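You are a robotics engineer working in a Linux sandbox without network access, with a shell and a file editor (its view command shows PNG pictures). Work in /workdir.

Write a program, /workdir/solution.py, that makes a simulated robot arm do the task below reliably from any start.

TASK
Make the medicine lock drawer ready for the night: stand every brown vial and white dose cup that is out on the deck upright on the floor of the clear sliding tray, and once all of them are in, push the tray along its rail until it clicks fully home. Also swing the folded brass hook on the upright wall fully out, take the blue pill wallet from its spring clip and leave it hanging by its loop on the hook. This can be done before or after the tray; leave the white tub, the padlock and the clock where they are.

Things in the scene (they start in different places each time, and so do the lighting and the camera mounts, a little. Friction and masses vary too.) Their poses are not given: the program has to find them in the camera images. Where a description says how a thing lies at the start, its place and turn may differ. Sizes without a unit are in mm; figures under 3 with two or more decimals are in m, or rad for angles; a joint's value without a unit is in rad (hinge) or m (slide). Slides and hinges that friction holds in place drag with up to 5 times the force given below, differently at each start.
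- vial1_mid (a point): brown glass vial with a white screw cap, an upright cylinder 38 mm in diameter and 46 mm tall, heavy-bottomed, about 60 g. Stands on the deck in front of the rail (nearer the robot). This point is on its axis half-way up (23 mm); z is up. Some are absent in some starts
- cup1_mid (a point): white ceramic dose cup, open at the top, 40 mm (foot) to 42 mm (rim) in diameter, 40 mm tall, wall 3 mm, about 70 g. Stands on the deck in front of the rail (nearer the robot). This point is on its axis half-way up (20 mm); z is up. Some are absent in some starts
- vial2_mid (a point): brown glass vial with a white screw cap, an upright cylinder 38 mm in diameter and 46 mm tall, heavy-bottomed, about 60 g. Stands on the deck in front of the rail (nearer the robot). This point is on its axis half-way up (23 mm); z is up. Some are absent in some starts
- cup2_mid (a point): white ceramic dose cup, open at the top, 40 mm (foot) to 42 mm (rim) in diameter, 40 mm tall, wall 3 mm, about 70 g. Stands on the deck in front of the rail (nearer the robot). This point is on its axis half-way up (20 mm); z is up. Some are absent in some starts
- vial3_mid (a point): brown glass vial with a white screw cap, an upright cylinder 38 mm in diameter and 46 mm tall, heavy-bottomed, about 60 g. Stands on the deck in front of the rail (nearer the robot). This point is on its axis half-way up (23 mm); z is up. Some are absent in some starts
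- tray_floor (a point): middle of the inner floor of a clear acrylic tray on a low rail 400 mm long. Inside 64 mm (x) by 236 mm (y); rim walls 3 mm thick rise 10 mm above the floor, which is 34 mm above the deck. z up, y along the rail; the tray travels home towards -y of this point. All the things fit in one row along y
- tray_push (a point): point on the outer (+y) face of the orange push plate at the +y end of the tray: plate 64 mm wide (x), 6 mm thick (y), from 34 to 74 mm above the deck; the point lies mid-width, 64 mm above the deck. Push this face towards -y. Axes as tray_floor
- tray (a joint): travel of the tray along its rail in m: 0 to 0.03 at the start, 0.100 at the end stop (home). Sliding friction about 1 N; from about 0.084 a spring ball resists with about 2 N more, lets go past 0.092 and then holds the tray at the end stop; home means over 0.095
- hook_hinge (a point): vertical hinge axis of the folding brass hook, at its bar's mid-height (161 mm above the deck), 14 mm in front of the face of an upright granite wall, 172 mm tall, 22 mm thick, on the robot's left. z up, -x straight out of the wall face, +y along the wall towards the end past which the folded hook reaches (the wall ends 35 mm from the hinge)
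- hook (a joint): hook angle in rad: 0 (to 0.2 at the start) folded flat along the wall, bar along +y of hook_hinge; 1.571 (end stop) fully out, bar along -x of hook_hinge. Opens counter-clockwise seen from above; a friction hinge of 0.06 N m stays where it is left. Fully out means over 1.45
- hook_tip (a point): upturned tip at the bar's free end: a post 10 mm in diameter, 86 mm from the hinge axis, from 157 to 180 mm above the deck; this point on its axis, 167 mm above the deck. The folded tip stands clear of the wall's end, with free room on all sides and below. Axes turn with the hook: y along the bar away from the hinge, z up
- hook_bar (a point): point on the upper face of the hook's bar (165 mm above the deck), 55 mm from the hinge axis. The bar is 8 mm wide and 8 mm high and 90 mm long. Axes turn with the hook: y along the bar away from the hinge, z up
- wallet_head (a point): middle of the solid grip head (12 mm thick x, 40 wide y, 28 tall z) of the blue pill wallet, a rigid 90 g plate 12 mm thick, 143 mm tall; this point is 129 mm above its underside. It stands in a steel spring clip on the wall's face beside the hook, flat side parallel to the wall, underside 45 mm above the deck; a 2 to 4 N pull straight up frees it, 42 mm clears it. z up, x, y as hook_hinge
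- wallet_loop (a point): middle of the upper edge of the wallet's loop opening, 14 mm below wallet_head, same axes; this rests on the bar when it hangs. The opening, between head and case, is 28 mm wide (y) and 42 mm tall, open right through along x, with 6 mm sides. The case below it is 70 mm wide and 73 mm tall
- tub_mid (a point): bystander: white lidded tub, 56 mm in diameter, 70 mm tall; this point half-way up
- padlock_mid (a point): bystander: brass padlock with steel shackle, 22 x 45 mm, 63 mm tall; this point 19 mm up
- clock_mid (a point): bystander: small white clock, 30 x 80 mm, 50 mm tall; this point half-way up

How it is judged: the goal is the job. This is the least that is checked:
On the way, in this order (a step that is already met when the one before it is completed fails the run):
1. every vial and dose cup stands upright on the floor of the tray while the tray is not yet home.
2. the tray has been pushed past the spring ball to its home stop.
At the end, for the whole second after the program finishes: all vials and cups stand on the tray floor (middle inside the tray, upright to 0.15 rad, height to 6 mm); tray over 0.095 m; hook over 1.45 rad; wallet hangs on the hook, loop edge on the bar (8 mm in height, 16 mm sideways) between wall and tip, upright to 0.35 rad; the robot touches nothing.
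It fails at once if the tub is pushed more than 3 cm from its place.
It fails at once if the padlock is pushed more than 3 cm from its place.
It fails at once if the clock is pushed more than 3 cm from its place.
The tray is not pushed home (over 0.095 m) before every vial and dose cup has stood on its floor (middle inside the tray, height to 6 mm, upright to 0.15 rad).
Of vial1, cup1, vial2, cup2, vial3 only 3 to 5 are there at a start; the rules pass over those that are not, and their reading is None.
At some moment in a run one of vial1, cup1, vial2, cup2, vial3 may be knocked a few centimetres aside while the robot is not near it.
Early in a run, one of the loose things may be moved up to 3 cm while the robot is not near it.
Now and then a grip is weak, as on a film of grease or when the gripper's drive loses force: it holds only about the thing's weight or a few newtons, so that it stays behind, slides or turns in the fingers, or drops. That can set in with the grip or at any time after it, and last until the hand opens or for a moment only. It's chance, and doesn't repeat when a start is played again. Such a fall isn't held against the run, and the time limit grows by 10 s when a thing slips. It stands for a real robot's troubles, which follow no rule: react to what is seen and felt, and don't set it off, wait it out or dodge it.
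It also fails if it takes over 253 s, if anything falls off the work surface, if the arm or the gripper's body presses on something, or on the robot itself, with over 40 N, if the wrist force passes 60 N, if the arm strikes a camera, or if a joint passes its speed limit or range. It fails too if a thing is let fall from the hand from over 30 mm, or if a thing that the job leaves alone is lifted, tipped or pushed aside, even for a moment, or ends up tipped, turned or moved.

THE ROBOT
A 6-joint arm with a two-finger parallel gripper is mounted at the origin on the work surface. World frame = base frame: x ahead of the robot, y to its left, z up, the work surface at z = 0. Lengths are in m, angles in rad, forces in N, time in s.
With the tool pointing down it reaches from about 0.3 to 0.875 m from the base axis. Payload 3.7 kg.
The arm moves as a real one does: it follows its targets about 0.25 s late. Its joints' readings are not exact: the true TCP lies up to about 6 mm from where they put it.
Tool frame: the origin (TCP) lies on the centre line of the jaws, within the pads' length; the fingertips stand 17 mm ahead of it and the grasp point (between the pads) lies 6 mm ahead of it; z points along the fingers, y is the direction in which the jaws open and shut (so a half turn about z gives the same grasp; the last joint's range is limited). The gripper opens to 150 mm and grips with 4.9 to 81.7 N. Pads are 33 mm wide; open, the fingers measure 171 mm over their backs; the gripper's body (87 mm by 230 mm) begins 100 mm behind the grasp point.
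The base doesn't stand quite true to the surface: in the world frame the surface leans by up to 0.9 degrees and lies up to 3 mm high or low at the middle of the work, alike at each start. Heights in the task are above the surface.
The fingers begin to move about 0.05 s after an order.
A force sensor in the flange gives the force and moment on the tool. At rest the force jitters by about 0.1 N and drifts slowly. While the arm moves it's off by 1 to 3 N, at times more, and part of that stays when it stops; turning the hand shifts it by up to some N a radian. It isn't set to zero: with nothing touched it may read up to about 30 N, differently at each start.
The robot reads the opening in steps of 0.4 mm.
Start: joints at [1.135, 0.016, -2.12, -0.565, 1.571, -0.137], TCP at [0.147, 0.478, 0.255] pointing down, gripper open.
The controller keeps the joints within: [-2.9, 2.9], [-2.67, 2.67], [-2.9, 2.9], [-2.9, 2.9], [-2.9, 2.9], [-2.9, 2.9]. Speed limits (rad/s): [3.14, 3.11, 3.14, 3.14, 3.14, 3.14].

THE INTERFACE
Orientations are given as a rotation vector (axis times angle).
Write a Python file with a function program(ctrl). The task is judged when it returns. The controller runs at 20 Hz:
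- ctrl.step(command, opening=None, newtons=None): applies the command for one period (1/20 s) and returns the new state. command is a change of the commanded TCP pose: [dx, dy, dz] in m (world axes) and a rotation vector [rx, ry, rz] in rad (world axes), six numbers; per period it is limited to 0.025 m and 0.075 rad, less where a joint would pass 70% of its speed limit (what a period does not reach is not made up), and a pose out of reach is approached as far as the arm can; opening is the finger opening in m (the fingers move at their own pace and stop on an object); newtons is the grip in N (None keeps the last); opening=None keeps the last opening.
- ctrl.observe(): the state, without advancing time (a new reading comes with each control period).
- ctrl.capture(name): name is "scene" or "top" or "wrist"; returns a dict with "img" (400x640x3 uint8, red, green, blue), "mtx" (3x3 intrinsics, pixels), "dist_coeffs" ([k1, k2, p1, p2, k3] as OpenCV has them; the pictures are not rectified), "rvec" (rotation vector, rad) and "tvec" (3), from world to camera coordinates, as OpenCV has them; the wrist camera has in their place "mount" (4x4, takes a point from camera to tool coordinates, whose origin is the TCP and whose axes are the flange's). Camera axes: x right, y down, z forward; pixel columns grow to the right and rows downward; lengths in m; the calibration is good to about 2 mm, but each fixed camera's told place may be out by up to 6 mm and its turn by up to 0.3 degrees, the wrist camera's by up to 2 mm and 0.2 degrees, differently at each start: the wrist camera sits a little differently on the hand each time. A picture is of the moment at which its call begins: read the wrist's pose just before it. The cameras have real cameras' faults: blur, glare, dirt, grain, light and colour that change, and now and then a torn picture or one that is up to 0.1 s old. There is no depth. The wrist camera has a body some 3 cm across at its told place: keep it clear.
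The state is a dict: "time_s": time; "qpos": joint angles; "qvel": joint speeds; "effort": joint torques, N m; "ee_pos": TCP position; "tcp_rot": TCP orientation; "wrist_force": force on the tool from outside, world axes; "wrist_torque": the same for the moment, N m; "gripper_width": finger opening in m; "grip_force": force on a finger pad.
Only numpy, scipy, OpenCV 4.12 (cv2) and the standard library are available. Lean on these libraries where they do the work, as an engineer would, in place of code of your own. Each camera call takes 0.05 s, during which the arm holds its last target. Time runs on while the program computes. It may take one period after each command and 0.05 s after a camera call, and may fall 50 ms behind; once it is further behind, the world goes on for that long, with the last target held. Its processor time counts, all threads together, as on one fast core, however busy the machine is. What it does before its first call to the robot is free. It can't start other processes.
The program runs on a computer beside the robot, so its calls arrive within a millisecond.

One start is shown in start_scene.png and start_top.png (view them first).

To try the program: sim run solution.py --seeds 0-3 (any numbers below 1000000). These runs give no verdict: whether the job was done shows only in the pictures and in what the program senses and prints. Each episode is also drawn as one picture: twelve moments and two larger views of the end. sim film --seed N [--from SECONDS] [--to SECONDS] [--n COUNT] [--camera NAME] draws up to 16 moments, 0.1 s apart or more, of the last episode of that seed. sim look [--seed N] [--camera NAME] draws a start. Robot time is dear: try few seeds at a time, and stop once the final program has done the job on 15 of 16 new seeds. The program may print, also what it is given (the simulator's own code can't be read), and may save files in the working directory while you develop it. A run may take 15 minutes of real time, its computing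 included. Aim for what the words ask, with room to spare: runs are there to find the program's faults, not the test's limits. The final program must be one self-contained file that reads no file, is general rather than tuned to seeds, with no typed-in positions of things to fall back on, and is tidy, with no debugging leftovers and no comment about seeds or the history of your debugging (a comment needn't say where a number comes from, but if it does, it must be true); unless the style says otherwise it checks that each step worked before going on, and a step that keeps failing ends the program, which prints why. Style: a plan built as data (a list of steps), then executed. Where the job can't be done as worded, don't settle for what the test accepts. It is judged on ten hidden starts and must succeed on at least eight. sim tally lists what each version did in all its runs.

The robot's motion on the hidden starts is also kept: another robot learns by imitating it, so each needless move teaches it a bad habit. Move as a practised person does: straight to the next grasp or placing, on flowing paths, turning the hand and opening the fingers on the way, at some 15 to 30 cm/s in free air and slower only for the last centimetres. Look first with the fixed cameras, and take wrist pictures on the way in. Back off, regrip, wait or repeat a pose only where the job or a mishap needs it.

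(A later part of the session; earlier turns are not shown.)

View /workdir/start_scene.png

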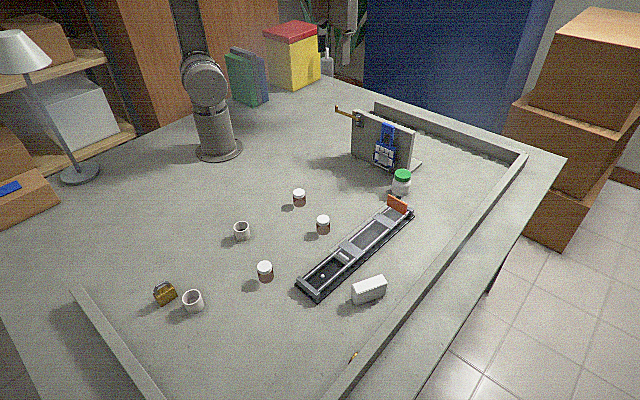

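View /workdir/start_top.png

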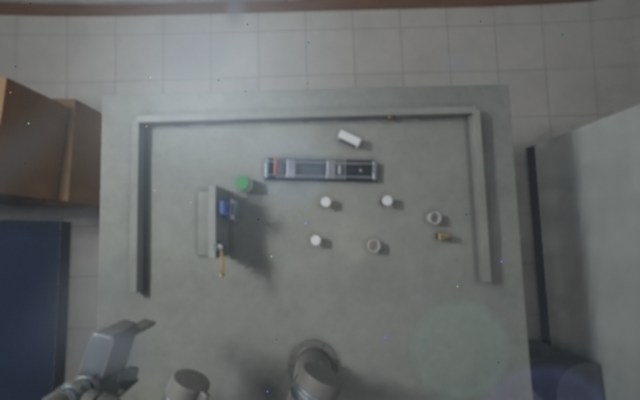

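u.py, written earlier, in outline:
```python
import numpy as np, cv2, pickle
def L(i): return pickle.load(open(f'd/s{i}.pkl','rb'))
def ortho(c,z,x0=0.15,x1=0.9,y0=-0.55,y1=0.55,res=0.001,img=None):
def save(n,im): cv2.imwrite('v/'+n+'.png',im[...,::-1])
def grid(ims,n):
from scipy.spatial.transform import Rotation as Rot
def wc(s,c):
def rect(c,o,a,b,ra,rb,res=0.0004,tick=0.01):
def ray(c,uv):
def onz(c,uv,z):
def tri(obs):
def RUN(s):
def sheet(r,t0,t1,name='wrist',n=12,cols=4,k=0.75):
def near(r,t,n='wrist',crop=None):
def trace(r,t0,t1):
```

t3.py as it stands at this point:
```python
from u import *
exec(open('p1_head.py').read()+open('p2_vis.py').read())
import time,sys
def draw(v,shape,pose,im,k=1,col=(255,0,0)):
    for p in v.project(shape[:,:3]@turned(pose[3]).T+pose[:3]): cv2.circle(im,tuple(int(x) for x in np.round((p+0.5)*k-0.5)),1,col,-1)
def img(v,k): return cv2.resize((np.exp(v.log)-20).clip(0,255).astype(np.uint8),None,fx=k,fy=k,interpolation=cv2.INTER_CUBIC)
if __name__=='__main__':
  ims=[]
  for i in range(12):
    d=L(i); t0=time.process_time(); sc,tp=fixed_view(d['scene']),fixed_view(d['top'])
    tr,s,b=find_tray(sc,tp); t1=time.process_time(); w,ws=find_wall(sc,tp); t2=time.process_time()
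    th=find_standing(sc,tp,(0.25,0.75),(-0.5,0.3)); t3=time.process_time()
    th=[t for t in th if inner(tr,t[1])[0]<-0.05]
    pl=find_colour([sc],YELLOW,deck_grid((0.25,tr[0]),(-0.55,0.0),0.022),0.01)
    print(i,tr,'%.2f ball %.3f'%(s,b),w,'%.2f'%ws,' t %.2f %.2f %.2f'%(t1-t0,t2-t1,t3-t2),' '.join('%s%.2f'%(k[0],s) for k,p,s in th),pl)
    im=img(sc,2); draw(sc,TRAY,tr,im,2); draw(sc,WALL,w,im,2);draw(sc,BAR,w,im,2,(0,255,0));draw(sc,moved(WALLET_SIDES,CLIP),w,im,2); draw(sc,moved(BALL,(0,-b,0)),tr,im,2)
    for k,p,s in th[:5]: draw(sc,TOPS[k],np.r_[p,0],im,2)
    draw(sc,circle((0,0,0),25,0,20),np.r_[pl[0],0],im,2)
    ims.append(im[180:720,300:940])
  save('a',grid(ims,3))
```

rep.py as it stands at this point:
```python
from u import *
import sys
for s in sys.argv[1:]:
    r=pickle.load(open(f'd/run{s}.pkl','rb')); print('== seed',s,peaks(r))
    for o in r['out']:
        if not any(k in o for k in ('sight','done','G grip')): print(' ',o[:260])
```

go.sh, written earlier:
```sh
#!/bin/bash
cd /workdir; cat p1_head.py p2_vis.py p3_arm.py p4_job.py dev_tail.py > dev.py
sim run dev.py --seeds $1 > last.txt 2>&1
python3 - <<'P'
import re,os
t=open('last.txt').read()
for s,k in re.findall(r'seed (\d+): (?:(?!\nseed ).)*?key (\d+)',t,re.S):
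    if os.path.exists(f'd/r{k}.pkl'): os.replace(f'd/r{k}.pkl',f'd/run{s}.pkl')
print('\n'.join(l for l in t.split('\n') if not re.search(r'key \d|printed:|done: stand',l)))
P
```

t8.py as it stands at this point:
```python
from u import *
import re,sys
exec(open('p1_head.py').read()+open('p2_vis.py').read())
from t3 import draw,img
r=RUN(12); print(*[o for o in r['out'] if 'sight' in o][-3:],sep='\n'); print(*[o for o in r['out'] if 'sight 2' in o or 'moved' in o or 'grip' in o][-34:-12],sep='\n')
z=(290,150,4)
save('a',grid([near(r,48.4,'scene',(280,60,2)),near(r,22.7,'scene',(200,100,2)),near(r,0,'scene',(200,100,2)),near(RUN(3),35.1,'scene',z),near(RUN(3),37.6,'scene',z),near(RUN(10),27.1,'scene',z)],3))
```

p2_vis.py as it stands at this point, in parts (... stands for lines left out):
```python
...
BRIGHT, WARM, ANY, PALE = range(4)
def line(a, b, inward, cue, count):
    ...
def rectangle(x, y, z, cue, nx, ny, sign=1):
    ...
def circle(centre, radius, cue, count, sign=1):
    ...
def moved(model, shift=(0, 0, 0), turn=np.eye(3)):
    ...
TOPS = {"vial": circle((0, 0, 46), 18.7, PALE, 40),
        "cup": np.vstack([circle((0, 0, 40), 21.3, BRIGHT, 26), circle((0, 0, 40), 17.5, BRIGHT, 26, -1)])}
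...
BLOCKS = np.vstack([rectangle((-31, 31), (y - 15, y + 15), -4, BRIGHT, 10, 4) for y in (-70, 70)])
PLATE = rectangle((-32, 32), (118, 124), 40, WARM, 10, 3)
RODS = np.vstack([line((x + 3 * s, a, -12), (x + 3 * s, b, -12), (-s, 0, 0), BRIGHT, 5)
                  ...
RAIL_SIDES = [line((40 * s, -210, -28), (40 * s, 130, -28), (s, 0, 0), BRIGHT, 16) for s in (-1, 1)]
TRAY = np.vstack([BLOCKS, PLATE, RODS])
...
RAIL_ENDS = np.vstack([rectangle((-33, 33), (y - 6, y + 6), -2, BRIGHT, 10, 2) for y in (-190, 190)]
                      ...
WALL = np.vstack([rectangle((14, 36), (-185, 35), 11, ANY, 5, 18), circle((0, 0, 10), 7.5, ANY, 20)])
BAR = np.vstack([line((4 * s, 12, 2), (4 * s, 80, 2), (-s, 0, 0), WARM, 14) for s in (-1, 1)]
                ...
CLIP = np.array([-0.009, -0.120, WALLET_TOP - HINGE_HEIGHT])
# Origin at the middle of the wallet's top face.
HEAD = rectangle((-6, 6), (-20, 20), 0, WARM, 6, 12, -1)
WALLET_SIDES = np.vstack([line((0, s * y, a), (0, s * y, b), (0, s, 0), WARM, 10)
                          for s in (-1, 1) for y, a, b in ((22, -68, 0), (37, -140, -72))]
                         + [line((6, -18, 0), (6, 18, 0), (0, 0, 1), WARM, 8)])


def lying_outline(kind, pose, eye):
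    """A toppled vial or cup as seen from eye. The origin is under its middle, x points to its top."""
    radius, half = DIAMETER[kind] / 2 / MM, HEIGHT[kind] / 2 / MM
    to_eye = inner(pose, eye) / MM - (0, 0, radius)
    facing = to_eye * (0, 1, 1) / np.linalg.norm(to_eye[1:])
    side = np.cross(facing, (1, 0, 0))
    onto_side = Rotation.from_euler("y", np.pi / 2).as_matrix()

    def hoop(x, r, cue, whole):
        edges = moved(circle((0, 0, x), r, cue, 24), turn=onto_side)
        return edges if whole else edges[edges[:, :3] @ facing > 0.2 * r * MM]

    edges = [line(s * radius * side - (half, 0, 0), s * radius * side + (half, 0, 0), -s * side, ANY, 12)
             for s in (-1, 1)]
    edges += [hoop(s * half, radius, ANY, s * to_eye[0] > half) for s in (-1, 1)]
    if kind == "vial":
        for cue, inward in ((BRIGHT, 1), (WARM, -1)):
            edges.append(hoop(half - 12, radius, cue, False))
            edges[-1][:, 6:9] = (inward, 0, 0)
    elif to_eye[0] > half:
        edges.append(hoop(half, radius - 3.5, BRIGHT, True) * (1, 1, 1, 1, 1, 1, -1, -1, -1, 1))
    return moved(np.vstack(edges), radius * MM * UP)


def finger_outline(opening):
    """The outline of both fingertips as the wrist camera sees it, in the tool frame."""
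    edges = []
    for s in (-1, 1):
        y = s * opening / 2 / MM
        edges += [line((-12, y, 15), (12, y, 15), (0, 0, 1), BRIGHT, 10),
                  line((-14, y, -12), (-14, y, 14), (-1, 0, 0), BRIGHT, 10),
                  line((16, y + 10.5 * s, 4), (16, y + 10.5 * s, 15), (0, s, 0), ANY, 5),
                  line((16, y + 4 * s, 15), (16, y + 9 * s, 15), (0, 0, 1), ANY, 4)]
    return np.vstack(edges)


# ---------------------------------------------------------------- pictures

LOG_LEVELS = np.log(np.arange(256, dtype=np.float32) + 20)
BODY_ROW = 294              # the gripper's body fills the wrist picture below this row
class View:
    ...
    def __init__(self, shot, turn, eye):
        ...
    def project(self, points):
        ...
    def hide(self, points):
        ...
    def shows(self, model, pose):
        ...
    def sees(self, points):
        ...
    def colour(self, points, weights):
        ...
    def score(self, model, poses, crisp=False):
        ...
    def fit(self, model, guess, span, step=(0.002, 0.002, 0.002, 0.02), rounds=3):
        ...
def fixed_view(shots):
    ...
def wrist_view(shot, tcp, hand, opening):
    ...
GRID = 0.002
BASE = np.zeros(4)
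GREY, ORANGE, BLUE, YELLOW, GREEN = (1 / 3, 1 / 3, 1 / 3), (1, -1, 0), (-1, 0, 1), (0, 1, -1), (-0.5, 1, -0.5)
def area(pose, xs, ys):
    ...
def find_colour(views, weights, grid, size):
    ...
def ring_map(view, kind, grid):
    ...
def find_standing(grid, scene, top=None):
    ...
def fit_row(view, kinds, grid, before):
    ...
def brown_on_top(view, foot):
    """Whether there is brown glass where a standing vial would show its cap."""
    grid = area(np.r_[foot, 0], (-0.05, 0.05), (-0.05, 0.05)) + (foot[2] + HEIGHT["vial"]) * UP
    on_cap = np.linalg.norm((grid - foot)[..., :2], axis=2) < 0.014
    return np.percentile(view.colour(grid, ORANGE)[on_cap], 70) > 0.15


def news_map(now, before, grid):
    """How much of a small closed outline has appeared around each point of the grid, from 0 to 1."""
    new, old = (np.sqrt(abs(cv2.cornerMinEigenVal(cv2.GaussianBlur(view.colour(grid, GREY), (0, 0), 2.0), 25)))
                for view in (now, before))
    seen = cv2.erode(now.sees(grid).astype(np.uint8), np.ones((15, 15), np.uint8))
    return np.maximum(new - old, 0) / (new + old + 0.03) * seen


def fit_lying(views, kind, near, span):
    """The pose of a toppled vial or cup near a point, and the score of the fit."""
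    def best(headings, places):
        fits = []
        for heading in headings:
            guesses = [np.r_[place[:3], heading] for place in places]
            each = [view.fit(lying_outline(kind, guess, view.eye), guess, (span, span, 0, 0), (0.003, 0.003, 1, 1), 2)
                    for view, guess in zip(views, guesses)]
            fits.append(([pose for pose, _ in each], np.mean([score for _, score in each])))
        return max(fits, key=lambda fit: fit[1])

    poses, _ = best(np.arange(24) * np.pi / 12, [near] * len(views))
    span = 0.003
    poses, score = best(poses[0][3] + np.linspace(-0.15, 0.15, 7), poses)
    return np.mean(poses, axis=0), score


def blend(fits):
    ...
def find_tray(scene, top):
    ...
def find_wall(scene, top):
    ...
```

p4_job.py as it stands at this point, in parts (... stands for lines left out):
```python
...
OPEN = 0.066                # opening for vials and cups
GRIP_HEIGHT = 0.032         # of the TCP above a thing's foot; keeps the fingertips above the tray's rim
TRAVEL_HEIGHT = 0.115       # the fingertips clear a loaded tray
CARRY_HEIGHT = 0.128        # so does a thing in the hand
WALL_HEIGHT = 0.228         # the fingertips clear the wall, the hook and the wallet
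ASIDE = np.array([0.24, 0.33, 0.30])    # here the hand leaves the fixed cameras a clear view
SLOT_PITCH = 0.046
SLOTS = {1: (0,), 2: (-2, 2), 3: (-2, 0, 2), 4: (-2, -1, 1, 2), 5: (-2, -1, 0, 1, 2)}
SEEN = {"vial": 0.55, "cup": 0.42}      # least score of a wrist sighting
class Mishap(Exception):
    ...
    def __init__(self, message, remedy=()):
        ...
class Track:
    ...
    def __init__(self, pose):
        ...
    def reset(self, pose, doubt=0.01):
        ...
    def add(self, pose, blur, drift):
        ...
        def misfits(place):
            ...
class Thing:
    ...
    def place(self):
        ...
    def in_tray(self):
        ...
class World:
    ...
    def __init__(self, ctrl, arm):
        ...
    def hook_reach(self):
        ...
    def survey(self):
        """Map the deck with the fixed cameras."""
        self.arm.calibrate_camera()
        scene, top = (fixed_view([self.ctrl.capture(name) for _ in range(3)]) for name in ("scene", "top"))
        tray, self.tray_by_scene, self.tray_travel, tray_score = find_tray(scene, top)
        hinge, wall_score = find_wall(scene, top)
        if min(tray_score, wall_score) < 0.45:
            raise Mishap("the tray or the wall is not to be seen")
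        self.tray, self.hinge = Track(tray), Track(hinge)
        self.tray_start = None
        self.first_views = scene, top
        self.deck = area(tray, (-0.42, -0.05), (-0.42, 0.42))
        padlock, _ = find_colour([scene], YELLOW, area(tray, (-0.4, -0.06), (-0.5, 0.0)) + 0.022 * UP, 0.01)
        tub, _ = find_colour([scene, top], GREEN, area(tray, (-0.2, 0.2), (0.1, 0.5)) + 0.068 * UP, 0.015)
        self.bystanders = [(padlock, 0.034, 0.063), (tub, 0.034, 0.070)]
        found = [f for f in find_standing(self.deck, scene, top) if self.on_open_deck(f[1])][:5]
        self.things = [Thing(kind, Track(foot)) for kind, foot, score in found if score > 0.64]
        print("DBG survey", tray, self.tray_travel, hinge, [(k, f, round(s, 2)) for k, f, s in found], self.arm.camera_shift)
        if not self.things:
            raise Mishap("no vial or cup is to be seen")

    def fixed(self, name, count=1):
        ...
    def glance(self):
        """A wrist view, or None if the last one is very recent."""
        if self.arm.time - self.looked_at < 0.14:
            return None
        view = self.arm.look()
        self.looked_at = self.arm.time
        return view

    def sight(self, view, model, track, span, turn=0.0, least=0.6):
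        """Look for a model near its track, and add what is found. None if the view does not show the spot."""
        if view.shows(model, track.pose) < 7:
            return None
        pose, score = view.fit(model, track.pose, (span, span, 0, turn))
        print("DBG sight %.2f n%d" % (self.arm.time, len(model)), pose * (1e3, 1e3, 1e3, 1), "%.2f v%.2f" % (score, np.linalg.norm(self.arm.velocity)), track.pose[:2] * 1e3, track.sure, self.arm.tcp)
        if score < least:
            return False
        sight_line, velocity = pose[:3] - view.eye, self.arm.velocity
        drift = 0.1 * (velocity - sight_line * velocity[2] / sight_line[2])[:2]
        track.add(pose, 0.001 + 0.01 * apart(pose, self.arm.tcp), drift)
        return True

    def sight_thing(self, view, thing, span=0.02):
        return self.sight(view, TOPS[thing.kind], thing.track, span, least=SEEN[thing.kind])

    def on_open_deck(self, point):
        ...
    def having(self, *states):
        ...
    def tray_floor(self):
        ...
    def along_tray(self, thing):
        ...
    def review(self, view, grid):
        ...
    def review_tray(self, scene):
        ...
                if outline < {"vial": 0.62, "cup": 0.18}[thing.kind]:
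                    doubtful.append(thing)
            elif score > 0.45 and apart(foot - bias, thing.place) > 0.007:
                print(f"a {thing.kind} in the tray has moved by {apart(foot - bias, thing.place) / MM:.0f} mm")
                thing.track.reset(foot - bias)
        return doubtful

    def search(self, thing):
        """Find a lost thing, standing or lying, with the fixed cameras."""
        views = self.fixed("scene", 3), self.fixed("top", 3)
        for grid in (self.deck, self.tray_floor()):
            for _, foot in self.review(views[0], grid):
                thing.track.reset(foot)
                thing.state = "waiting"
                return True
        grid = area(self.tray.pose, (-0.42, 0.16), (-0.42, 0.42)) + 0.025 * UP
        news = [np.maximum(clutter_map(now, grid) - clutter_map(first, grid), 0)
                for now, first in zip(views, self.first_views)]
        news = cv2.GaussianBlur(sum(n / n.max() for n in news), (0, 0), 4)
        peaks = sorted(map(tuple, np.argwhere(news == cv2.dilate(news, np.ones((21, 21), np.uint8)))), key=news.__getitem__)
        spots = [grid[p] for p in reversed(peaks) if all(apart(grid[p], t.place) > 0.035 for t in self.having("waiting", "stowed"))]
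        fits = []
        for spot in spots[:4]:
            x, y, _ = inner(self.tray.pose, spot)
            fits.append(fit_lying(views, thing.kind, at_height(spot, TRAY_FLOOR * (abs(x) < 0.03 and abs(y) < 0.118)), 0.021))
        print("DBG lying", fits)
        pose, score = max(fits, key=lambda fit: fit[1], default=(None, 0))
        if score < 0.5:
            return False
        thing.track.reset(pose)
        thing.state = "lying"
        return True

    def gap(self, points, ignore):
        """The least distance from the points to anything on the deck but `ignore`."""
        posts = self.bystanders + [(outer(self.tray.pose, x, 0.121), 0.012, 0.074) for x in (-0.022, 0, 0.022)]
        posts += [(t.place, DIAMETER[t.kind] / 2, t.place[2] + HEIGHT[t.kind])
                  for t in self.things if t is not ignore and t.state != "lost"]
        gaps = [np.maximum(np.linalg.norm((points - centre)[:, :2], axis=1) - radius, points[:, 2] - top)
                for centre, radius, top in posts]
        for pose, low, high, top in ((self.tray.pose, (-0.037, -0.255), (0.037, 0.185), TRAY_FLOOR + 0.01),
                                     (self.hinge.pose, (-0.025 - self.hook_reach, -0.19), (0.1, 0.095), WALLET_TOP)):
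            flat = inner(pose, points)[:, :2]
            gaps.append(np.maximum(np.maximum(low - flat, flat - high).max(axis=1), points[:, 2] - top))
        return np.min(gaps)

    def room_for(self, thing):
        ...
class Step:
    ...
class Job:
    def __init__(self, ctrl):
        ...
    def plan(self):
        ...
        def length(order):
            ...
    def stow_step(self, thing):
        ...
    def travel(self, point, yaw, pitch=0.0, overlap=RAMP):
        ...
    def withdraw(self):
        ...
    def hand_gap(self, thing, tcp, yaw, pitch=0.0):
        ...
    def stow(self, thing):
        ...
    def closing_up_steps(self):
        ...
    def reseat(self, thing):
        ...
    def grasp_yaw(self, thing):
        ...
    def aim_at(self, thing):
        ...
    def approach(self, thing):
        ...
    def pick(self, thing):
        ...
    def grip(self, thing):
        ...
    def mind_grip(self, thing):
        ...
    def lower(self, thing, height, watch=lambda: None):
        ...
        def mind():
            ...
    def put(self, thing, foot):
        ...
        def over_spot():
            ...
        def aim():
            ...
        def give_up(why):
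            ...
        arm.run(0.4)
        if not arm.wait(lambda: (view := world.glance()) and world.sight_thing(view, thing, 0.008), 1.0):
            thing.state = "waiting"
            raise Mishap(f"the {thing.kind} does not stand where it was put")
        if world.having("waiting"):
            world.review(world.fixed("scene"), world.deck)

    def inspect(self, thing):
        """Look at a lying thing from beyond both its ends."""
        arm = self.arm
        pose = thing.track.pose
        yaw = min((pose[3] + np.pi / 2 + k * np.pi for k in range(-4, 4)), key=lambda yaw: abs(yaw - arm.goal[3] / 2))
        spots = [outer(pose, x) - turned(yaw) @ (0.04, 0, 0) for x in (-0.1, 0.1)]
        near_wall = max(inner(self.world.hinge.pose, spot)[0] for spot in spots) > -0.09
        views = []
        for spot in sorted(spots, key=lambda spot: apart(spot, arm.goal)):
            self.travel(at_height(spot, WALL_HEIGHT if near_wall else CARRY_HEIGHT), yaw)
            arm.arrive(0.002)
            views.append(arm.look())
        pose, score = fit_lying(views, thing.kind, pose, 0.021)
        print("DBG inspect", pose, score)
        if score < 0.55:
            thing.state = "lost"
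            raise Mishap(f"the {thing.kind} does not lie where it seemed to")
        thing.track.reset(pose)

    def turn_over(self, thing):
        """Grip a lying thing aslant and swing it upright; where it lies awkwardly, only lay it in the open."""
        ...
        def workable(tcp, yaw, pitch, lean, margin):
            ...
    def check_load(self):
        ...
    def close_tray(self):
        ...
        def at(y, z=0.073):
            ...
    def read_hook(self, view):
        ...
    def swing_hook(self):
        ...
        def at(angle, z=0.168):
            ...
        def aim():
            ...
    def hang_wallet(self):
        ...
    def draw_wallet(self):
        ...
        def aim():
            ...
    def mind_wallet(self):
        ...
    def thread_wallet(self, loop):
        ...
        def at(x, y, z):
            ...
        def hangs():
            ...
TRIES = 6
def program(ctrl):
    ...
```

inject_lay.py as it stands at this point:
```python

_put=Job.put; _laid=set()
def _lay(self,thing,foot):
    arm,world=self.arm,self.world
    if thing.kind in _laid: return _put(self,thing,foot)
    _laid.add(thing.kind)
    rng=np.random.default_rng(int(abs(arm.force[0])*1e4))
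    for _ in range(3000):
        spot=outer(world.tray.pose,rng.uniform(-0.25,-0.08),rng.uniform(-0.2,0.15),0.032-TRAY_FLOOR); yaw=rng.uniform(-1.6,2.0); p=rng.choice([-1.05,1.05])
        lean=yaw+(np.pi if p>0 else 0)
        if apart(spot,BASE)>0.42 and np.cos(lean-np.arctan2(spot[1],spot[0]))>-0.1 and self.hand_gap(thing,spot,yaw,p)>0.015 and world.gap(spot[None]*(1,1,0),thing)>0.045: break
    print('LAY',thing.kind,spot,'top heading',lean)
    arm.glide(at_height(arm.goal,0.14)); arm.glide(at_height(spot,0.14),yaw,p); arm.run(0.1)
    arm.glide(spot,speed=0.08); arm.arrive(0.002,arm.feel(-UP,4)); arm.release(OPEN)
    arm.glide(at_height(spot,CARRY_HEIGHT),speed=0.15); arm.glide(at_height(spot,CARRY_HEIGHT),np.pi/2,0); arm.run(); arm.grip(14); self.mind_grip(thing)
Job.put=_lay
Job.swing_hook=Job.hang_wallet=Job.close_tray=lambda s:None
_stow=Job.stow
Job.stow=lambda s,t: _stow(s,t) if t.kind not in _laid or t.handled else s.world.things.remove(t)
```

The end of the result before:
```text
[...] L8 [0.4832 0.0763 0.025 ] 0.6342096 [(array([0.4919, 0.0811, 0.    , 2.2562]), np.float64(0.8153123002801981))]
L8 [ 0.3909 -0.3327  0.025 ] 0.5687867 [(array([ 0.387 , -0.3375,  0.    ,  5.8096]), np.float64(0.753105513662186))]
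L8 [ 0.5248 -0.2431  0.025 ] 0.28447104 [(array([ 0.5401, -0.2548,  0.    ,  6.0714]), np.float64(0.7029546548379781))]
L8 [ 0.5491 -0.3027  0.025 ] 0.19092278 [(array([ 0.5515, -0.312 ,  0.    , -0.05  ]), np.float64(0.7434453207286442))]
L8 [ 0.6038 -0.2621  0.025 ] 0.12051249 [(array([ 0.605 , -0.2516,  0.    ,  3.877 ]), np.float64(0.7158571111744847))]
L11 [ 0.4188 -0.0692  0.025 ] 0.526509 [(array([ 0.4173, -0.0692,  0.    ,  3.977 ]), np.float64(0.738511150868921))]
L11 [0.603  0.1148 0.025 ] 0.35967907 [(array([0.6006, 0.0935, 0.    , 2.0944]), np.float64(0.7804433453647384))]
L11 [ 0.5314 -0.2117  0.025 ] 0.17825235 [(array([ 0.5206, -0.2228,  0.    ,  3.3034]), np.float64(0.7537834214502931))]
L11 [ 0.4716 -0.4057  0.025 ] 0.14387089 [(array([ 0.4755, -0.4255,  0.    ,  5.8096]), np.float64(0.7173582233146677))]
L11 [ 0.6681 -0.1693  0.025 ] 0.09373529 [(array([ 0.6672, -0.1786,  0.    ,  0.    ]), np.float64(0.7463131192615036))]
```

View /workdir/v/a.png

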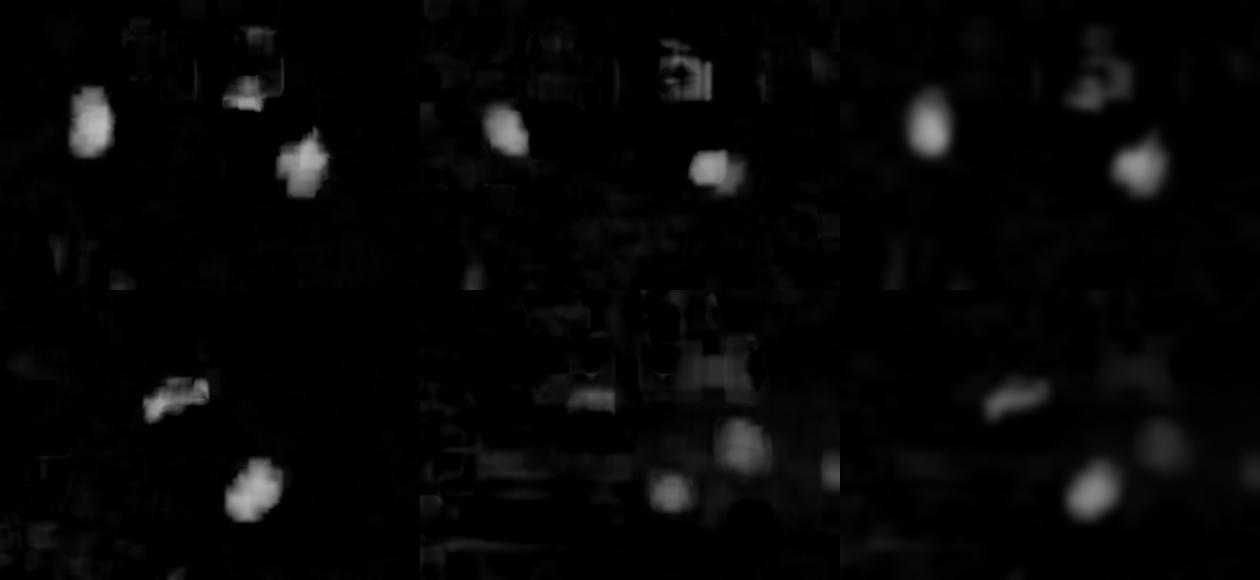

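```bash
cd /workdir; cat > t10.py <<'E'
from u import *
exec(open('p1_head.py').read()+open('p2_vis.py').read())
from t3 import draw,img
import time
def wv(st,c): return wrist_view(c,DECK_TURN.T@(st['ee_pos']-DECK_ORIGIN),DECK_TURN.T@Rot.from_rotvec(st['tcp_rot']).as_matrix(),st['gripper_width'])
ims=[]
for s,t,k,p in (('L8',27,'cup',(0.39,-0.333)),('L8',34.3,'cup',(0.39,-0.333)),('L8',33.7,'cup',(0.39,-0.333)),('L8',12.4,'vial',(0.41,-0.14)),('L11',12.4,'vial',(0.44,-0.04)),('L11',13.1,'vial',(0.44,-0.04))):
    r=RUN(s); st,c=min([(st,c) for n,st,c in r['pics'] if n=='wrist'],key=lambda w:abs(w[0]['time_s']-t)); v=wv(st,c)
    t0=time.process_time();pose,sc=fit_lying([v],k,np.r_[p,0],0.03); o=pose+(0,0,0,np.pi)
    print(s,pose,sc,v.fit(lying_outline(k,o,v.eye),o,(.004,.004,0,0))[1],time.process_time()-t0)
    im=img(v,5); draw(v,lying_outline(k,pose,v.eye),pose,im,5); c=(v.project(pose[None,:3]+0.02*UP)[0]*5).astype(int); ims.append(im[c[1]-250:c[1]+250,c[0]-250:c[0]+250])
save('a',grid(ims,3))
E
python3 t10.py
```

View /workdir/v/a.png

```text
L8 [ 0.3768 -0.3378  0.      5.7596] 0.836067329018803 0.580218901117164 0.19344091500000005
L8 [ 0.3762 -0.3414  0.      5.8096] 0.7596544726141568 0.535107961515101 0.1332576620000001
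L8 [ 0.396  -0.3132  0.      0.05  ] 0.2913786768913269 0.29298460483551025 0.347498662
L8 [ 0.4106 -0.1562  0.      4.6006] 0.8107550350236304 0.6195106506347656 0.20448563199999992
L11 [ 0.4388 -0.0568  0.      4.4506] 0.8944998760612644 0.663037006671612 0.20502643200000037
L11 [ 0.446  -0.0502  0.      6.1714] 0.7664570527918199 0.5791280970853918 0.20093777700000004
```

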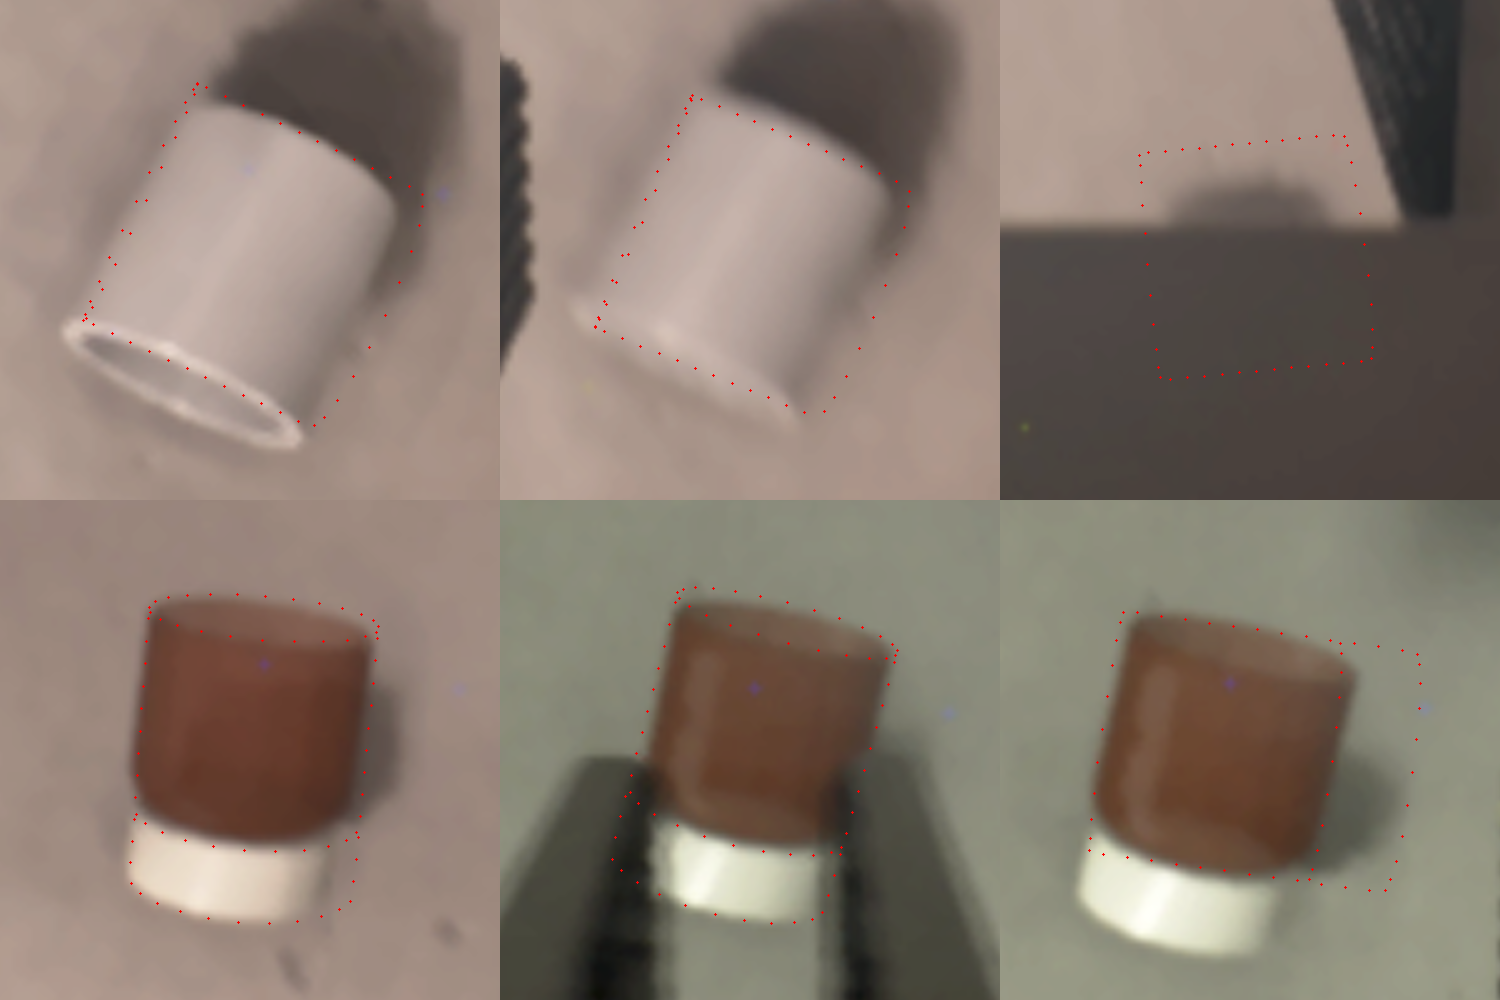

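```bash
cd /workdir; python3 - <<'E'
s=open('p2_vis.py').read()
def rep(a,b):
    global s
    assert a in s,a
    s=s.replace(a,b)
a=s.index('def lying_outline');b=s.index('def finger_outline')
s=s[:a]+'''def lying_outline(kind, pose, eye):
    """A toppled vial or cup as seen from eye. The origin is under its middle, x points to its top."""
    half, radius = HEIGHT[kind] / 2 / MM, {"vial": 19, "cup": 20.3}[kind]
    to_eye = inner(pose, eye) / MM - (0, 0, radius)
    facing = to_eye * (0, 1, 1) / np.linalg.norm(to_eye[1:])
    across = np.cross(facing, (1, 0, 0))
    onto_side = Rotation.from_euler("y", np.pi / 2).as_matrix()

    def sides(a, b, r, cue, count):
        return [line(s * r * across + (a, 0, 0), s * r * across + (b, 0, 0), -s * across, cue, count) for s in (-1, 1)]

    def hoop(x, r, cue, half_towards=None, sign=1):
        edges = moved(circle((0, 0, x), r, cue, 32, sign), turn=onto_side)
        return edges if half_towards is None else edges[edges[:, :3] @ half_towards > 0.25 * r * MM]

    def end(s, r, cue):
        """The half of an end's rim that is on the outline."""
        edges = hoop(s * half, r, cue, -facing if s * to_eye[0] > half else facing)
        edges[:, 6:9] = (-s, 0, 0)
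        return edges

    if kind == "vial":
        collar = hoop(half - 12, radius, WARM, facing)
        collar[:, 6:9] = (-1, 0, 0)
        edges = [*sides(-half, half - 12, radius, WARM, 10), *sides(half - 12, half, 17.5, PALE, 4),
                 end(-1, radius, WARM), end(1, 17.5, PALE), collar]
    else:
        edges = [*sides(-half, half, radius, PALE, 12), end(-1, radius, PALE), end(1, radius + 1, PALE)]
        if to_eye[0] > half + 30:
            edges.append(hoop(half, radius - 2.5, BRIGHT, sign=-1))
    return moved(np.vstack(edges), radius * MM * UP)


'''+s[b:]
a=s.index('def fit_lying');b=s.index('def blend')
s=s[:a]+'''def fit_lying(views, kind, near):
    """The pose of a toppled vial or cup near a point, fitted to several views at once, and its score."""
    def best(headings, centre, span, step, crisp):
        shifts = box_corners(*[np.arange(-span, span + step / 2, step)] * 2, [0])
        fits = []
        for heading in headings:
            poses = np.c_[centre + shifts, np.full(len(shifts), heading)]
            scores = np.mean([view.score(lying_outline(kind, np.r_[centre, heading], view.eye), poses, crisp)
                              for view in views], axis=0)
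            fits.append((poses[scores.argmax()], float(scores.max())))
        return sorted(fits, key=lambda fit: -fit[1])

    rough = best(np.arange(24) * np.pi / 12, near, 0.03, 0.002, False)[:6]
    return max((best(pose[3] + np.linspace(-0.12, 0.12, 5), pose[:3], 0.002, 0.0005, True)[0] for pose, _ in rough),
               key=lambda fit: fit[1])


'''+s[b:]
rep('70) > 0.15','70) > 0.13')
rep('''    seen = cv2.erode(now.sees(grid).astype(np.uint8), np.ones((15, 15), np.uint8))
''','''    seen = cv2.erode(now.sees(grid).astype(np.uint8), np.ones((15, 15), np.uint8))
    old *= before.sees(grid)
''')
open('p2_vis.py','w').write(s)
s=open('p4_job.py').read()
a=s.index('    def search(self');b=s.index('    def gap(self')
s=s[:a]+'''    def search(self, thing):
        """Find a lost thing with the fixed cameras. What the wrist camera did not find standing must be lying."""
        views = self.fixed("scene", 3), self.fixed("top", 3)
        for grid in (self.deck, self.tray_floor()):
            for _, foot in self.review(views[0], grid):
                if apart(foot, thing.place) > 0.04:
                    thing.track.reset(foot)
                    thing.state = "waiting"
                    return True
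        grid = area(self.tray.pose, (-0.42, 0.16), (-0.42, 0.42)) + 0.025 * UP
        news = sum(news_map(now, first, grid) for now, first in zip(views, self.first_views)) / 2
        news = cv2.GaussianBlur(news, (0, 0), 4) * (abs(inner(self.tray.pose, grid)[..., 0]) > 0.05)
        for other in self.having("waiting", "stowed"):
            news[np.linalg.norm((grid - other.place)[..., :2], axis=2) < 0.045] = 0
        print("DBG news", news.max(), grid.reshape(-1, 3)[news.argmax()])
        if news.max() > 0.3:
            thing.track.reset(at_height(grid.reshape(-1, 3)[news.argmax()], 0))
        elif not thing.in_tray:
            return False
        thing.state = "lying"
        return True

'''+s[b:]
rep('''        self.first_views = scene, top
''','')
rep('''        print("DBG survey"''','''        self.first_views = scene, top
        for view, thing in itertools.product(self.first_views, self.things):
            view.hide(thing.place + box_corners((-0.05, 0.05), (-0.05, 0.05), (0, 0.05)))
        print("DBG survey"''')
rep('''    def sight(self, view, model, track, span, turn=0.0, least=0.6):''','''    def sight(self, view, model, track, span, turn=0.0, least=0.6, unless=None):''')
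rep('''        if score < least:
''','''        if score < least or unless and unless(view, pose[:3]):
''')
rep('least=SEEN[thing.kind])','least=SEEN[thing.kind], unless=brown_on_top)')
a=s.index('    def inspect(self');b=s.index('        print("DBG inspect"')
s=s[:a]+'''    def inspect(self, thing):
        """Look at a lying thing from three sides, to tell which way its top points."""
        arm = self.arm
        yaw = self.world.tray.pose[3] + np.pi / 2
        spots = [thing.place - turned(yaw) @ offset for offset in ((0.11, -0.11, 0), (0.11, 0.11, 0), (-0.02, 0, 0))]
        views = []
        for spot in spots:
            hover = at_height(spot, CARRY_HEIGHT + thing.place[2])
            hover[:2] *= max(0.36 / apart(hover, BASE), 1)
            if self.hand_gap(thing, hover, yaw) < 0.02:
                hover[2] = WALL_HEIGHT
            self.travel(hover, yaw)
            arm.arrive(0.002)
            views.append(arm.look())
        pose, score = fit_lying(views, thing.kind, thing.place)
'''+s[b:]
rep('''        if score < 0.55:
            thing.state = "lost"''','''        if score < 0.35:
            thing.state = "lost"''')
open('p4_job.py','w').write(s)
E
sed -i 's/\[-1.05,1.05\]/[-1.15,1.15]/; s/0.032-TRAY_FLOOR/0.034-TRAY_FLOOR/' inject_lay.py; ./go.sh 7,8,11,4 inject_lay.py | grep -v drawn; python3 rep.py 7 8 11 4 | grep -E "==|news|insp|put"
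```

```text
seed 7: ran (77.54 s, 1.59 s of it while the program computed)
  peaks (forces smoothed over 0.04 s; joint_speed as a share of its limit): {'wrist_N': 9.43, 'joint_speed': 0.44}
    LAY vial [ 0.4115 -0.1323  0.034 ] top heading -1.4278725863619965
     15.5 s  failed to stand a vial in the tray: the vial slipped from the fingers
     17.6 s  failed to stand a vial in the tray: the vial does not stand where it did
    LAY cup [ 0.3829 -0.1872  0.034 ] top heading 4.6623389004353255
     50.2 s  failed to stand a cup in the tray: the cup slipped from the fingers
     52.2 s  failed to stand a cup in the tray: the cup does not stand where it did
    a vial in the tray has moved by 13 mm
    The tray is loaded and home, and the wallet hangs on the hook.
seed 8: ran (125.02 s, 2.02 s of it while the program computed)
  peaks (forces smoothed over 0.04 s; joint_speed as a share of its limit): {'wrist_N': 22.89, 'joint_speed': 0.48}
    LAY vial [ 0.3132 -0.3164  0.034 ] top heading 4.577714319624965
     12.3 s  failed to stand a vial in the tray: the vial slipped from the fingers
     14.4 s  failed to stand a vial in the tray: the vial does not stand where it did
    a vial has moved by 72 mm
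    LAY cup [ 0.3358 -0.2721  0.034 ] top heading 4.059468307612231
     50.5 s  failed to stand a cup in the tray: the cup slipped from the fingers
     52.6 s  failed to stand a cup in the tray: the cup does not stand where it did
     74.6 s  failed to stand a cup in the tray: the cup does not stand where it did
     97.3 s  failed to stand a cup in the tray: the cup does not stand where it did
    The tray is loaded and home, and the wallet hangs on the hook.
seed 11: ran (83.48 s, 2.08 s of it while the program computed)
  peaks (forces smoothed over 0.04 s; joint_speed as a share of its limit): {'wrist_N': 7.1, 'joint_speed': 0.46}
    LAY vial [0.4208 0.0983 0.034 ] top heading -1.249093176878133
     15.8 s  failed to stand a vial in the tray: the vial slipped from the fingers
     17.8 s  failed to stand a vial in the tray: the vial does not stand where it did
     23.3 s  failed to stand a vial in the tray: the vial does not stand where it did
    a vial has moved by 45 mm
    LAY cup [ 0.5777 -0.1615  0.034 ] top heading 4.355210841288931
     55.1 s  failed to stand a cup in the tray: the cup slipped from the fingers
     57.2 s  failed to stand a cup in the tray: the cup does not stand where it did
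    The tray is loaded and home, and the wallet hangs on the hook.
seed 4: ran (123.28 s, 2.13 s of it while the program computed)
  peaks (forces smoothed over 0.04 s; joint_speed as a share of its limit): {'wrist_N': 14.86, 'joint_speed': 0.48}
    a vial has moved by 24 mm
    LAY cup [ 0.5889 -0.2618  0.034 ] top heading 4.23516780432395
     11.6 s  failed to stand a cup in the tray: the cup slipped from the fingers
     13.7 s  failed to stand a cup in the tray: the cup does not stand where it did
     35.4 s  failed to stand a cup in the tray: the cup does not stand where it did
     57.4 s  failed to stand a cup in the tray: the cup does not stand where it did
    LAY vial [ 0.4552 -0.2085  0.034 ] top heading -1.5768633008184658
     95.9 s  failed to stand a vial in the tray: the vial slipped from the fingers
     97.9 s  failed to stand a vial in the tray: the vial does not stand where it did
    The tray is loaded and home, and the wallet hangs on the hook.
4 run

== seed 7 []
  DBG news 0.70495725 [ 0.4113 -0.1252  0.025 ]
  DBG inspect [ 0.4138 -0.1402  0.      4.8324] 0.5085454877082048
  DBG put 33.6583 [-0.2095  0.0001 -0.0048] 0.00044961091174012743
  DBG put 40.2583 [ 0.0007 -0.0912  0.0336] -0.00021382316078775998
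  DBG news 0.6115196 [ 0.3864 -0.1902  0.025 ]
  DBG inspect [ 0.3894 -0.1897  0.      4.7124] 0.6662007649739583
  DBG put 68.675 [-0.2398 -0.04   -0.0049] 0.00036516331502584737
  DBG put 75.175 [ 0.0003 -0.0451  0.0336] -0.00023330416775949048
== seed 8 [(70.62, 29)]
  DBG news 0.6766983 [ 0.322  -0.3122  0.025 ]
  DBG inspect [ 0.317  -0.3207  0.      4.5924] 0.5676133815328873
  DBG put 33.0083 [-0.237  -0.1576 -0.0055] 0.0016215277975211752
  DBG put 40.1083 [ 0.004  -0.0886  0.0332] -0.0003073582154963228
  DBG news 0.6593918 [ 0.3749 -0.2599  0.025 ]
  DBG inspect [ 0.3429 -0.2689  0.      0.9054] 0.4713178496723367
  DBG put 70.575 [-0.206  -0.1175  0.0023] 0.003720966196853699
  DBG news 0.6558638 [ 0.3916 -0.251   0.025 ]
  DBG inspect [ 0.3606 -0.263   0.      4.6524] 0.4119102239824528
  DBG put 92.9667 [-0.2063 -0.1183 -0.0077] -0.0006851190298097984
  DBG news 0.6516419 [ 0.38   -0.2743  0.025 ]
  DBG inspect [ 0.35   -0.2788  0.      4.047 ] 0.5643656674110547
  DBG put 115.3667 [-0.2064 -0.118  -0.0088] -0.00025426958712705325
  DBG put 122.4167 [0.0037 0.0034 0.0334] -0.00025783619460613416
== seed 11 []
  DBG news 0.6215062 [0.4134 0.0987 0.025 ]
  DBG inspect [0.4234 0.0952 0.     5.0342] 0.590252206472954
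  DBG put 37.925 [-0.2398  0.0405 -0.0047] 0.0005357172893854095
  DBG put 45.075 [ 0.0003 -0.0908  0.0319] -0.002061317238187463
  DBG news 0.6295793 [ 0.5761 -0.1583  0.025 ]
  DBG inspect [ 0.5811 -0.1648  0.      4.3306] 0.6754821891458626
  DBG put 74.325 [-0.1493 -0.1999 -0.0059] -0.00044652218195285684
  DBG put 81.025 [0.0004 0.0009 0.0337] -0.00015033714573325918
== seed 4 [(53.54, 20)]
  DBG news 0.6054221 [ 0.5895 -0.2597  0.025 ]
  DBG inspect [ 0.593  -0.2667  0.      1.1072] 0.6451169643006192
  DBG put 31.4167 [-0.1493 -0.1598 -0.006 ] -0.001490250782376079
  DBG news 0.6062794 [ 0.558  -0.2273  0.025 ]
  DBG inspect [ 0.555  -0.2318  0.     -0.06  ] 0.4050643365461748
  DBG put 53.4917 [-0.1491 -0.1595 -0.0011] 0.003526214005859781
  DBG news 0.61441493 [ 0.5681 -0.2234  0.025 ]
  DBG inspect [ 0.5516 -0.2314  0.      1.1672] 0.6909002449842002
  DBG put 74.9333 [-0.1493 -0.1597 -0.0058] -0.0013075873142561235
  DBG put 81.2833 [ 0.0005 -0.0913  0.0338] -0.0002176565327333263
  DBG news 0.6700879 [ 0.4518 -0.205   0.025 ]
  DBG inspect [ 0.4563 -0.213   0.      4.7124] 0.5323095748673624
  DBG put 114.35 [-0.2398 -0.1194 -0.0048] 0.0005002160439594935
  DBG put 121.0 [ 0.0007 -0.0441  0.0335] -0.0003136182649899899
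```

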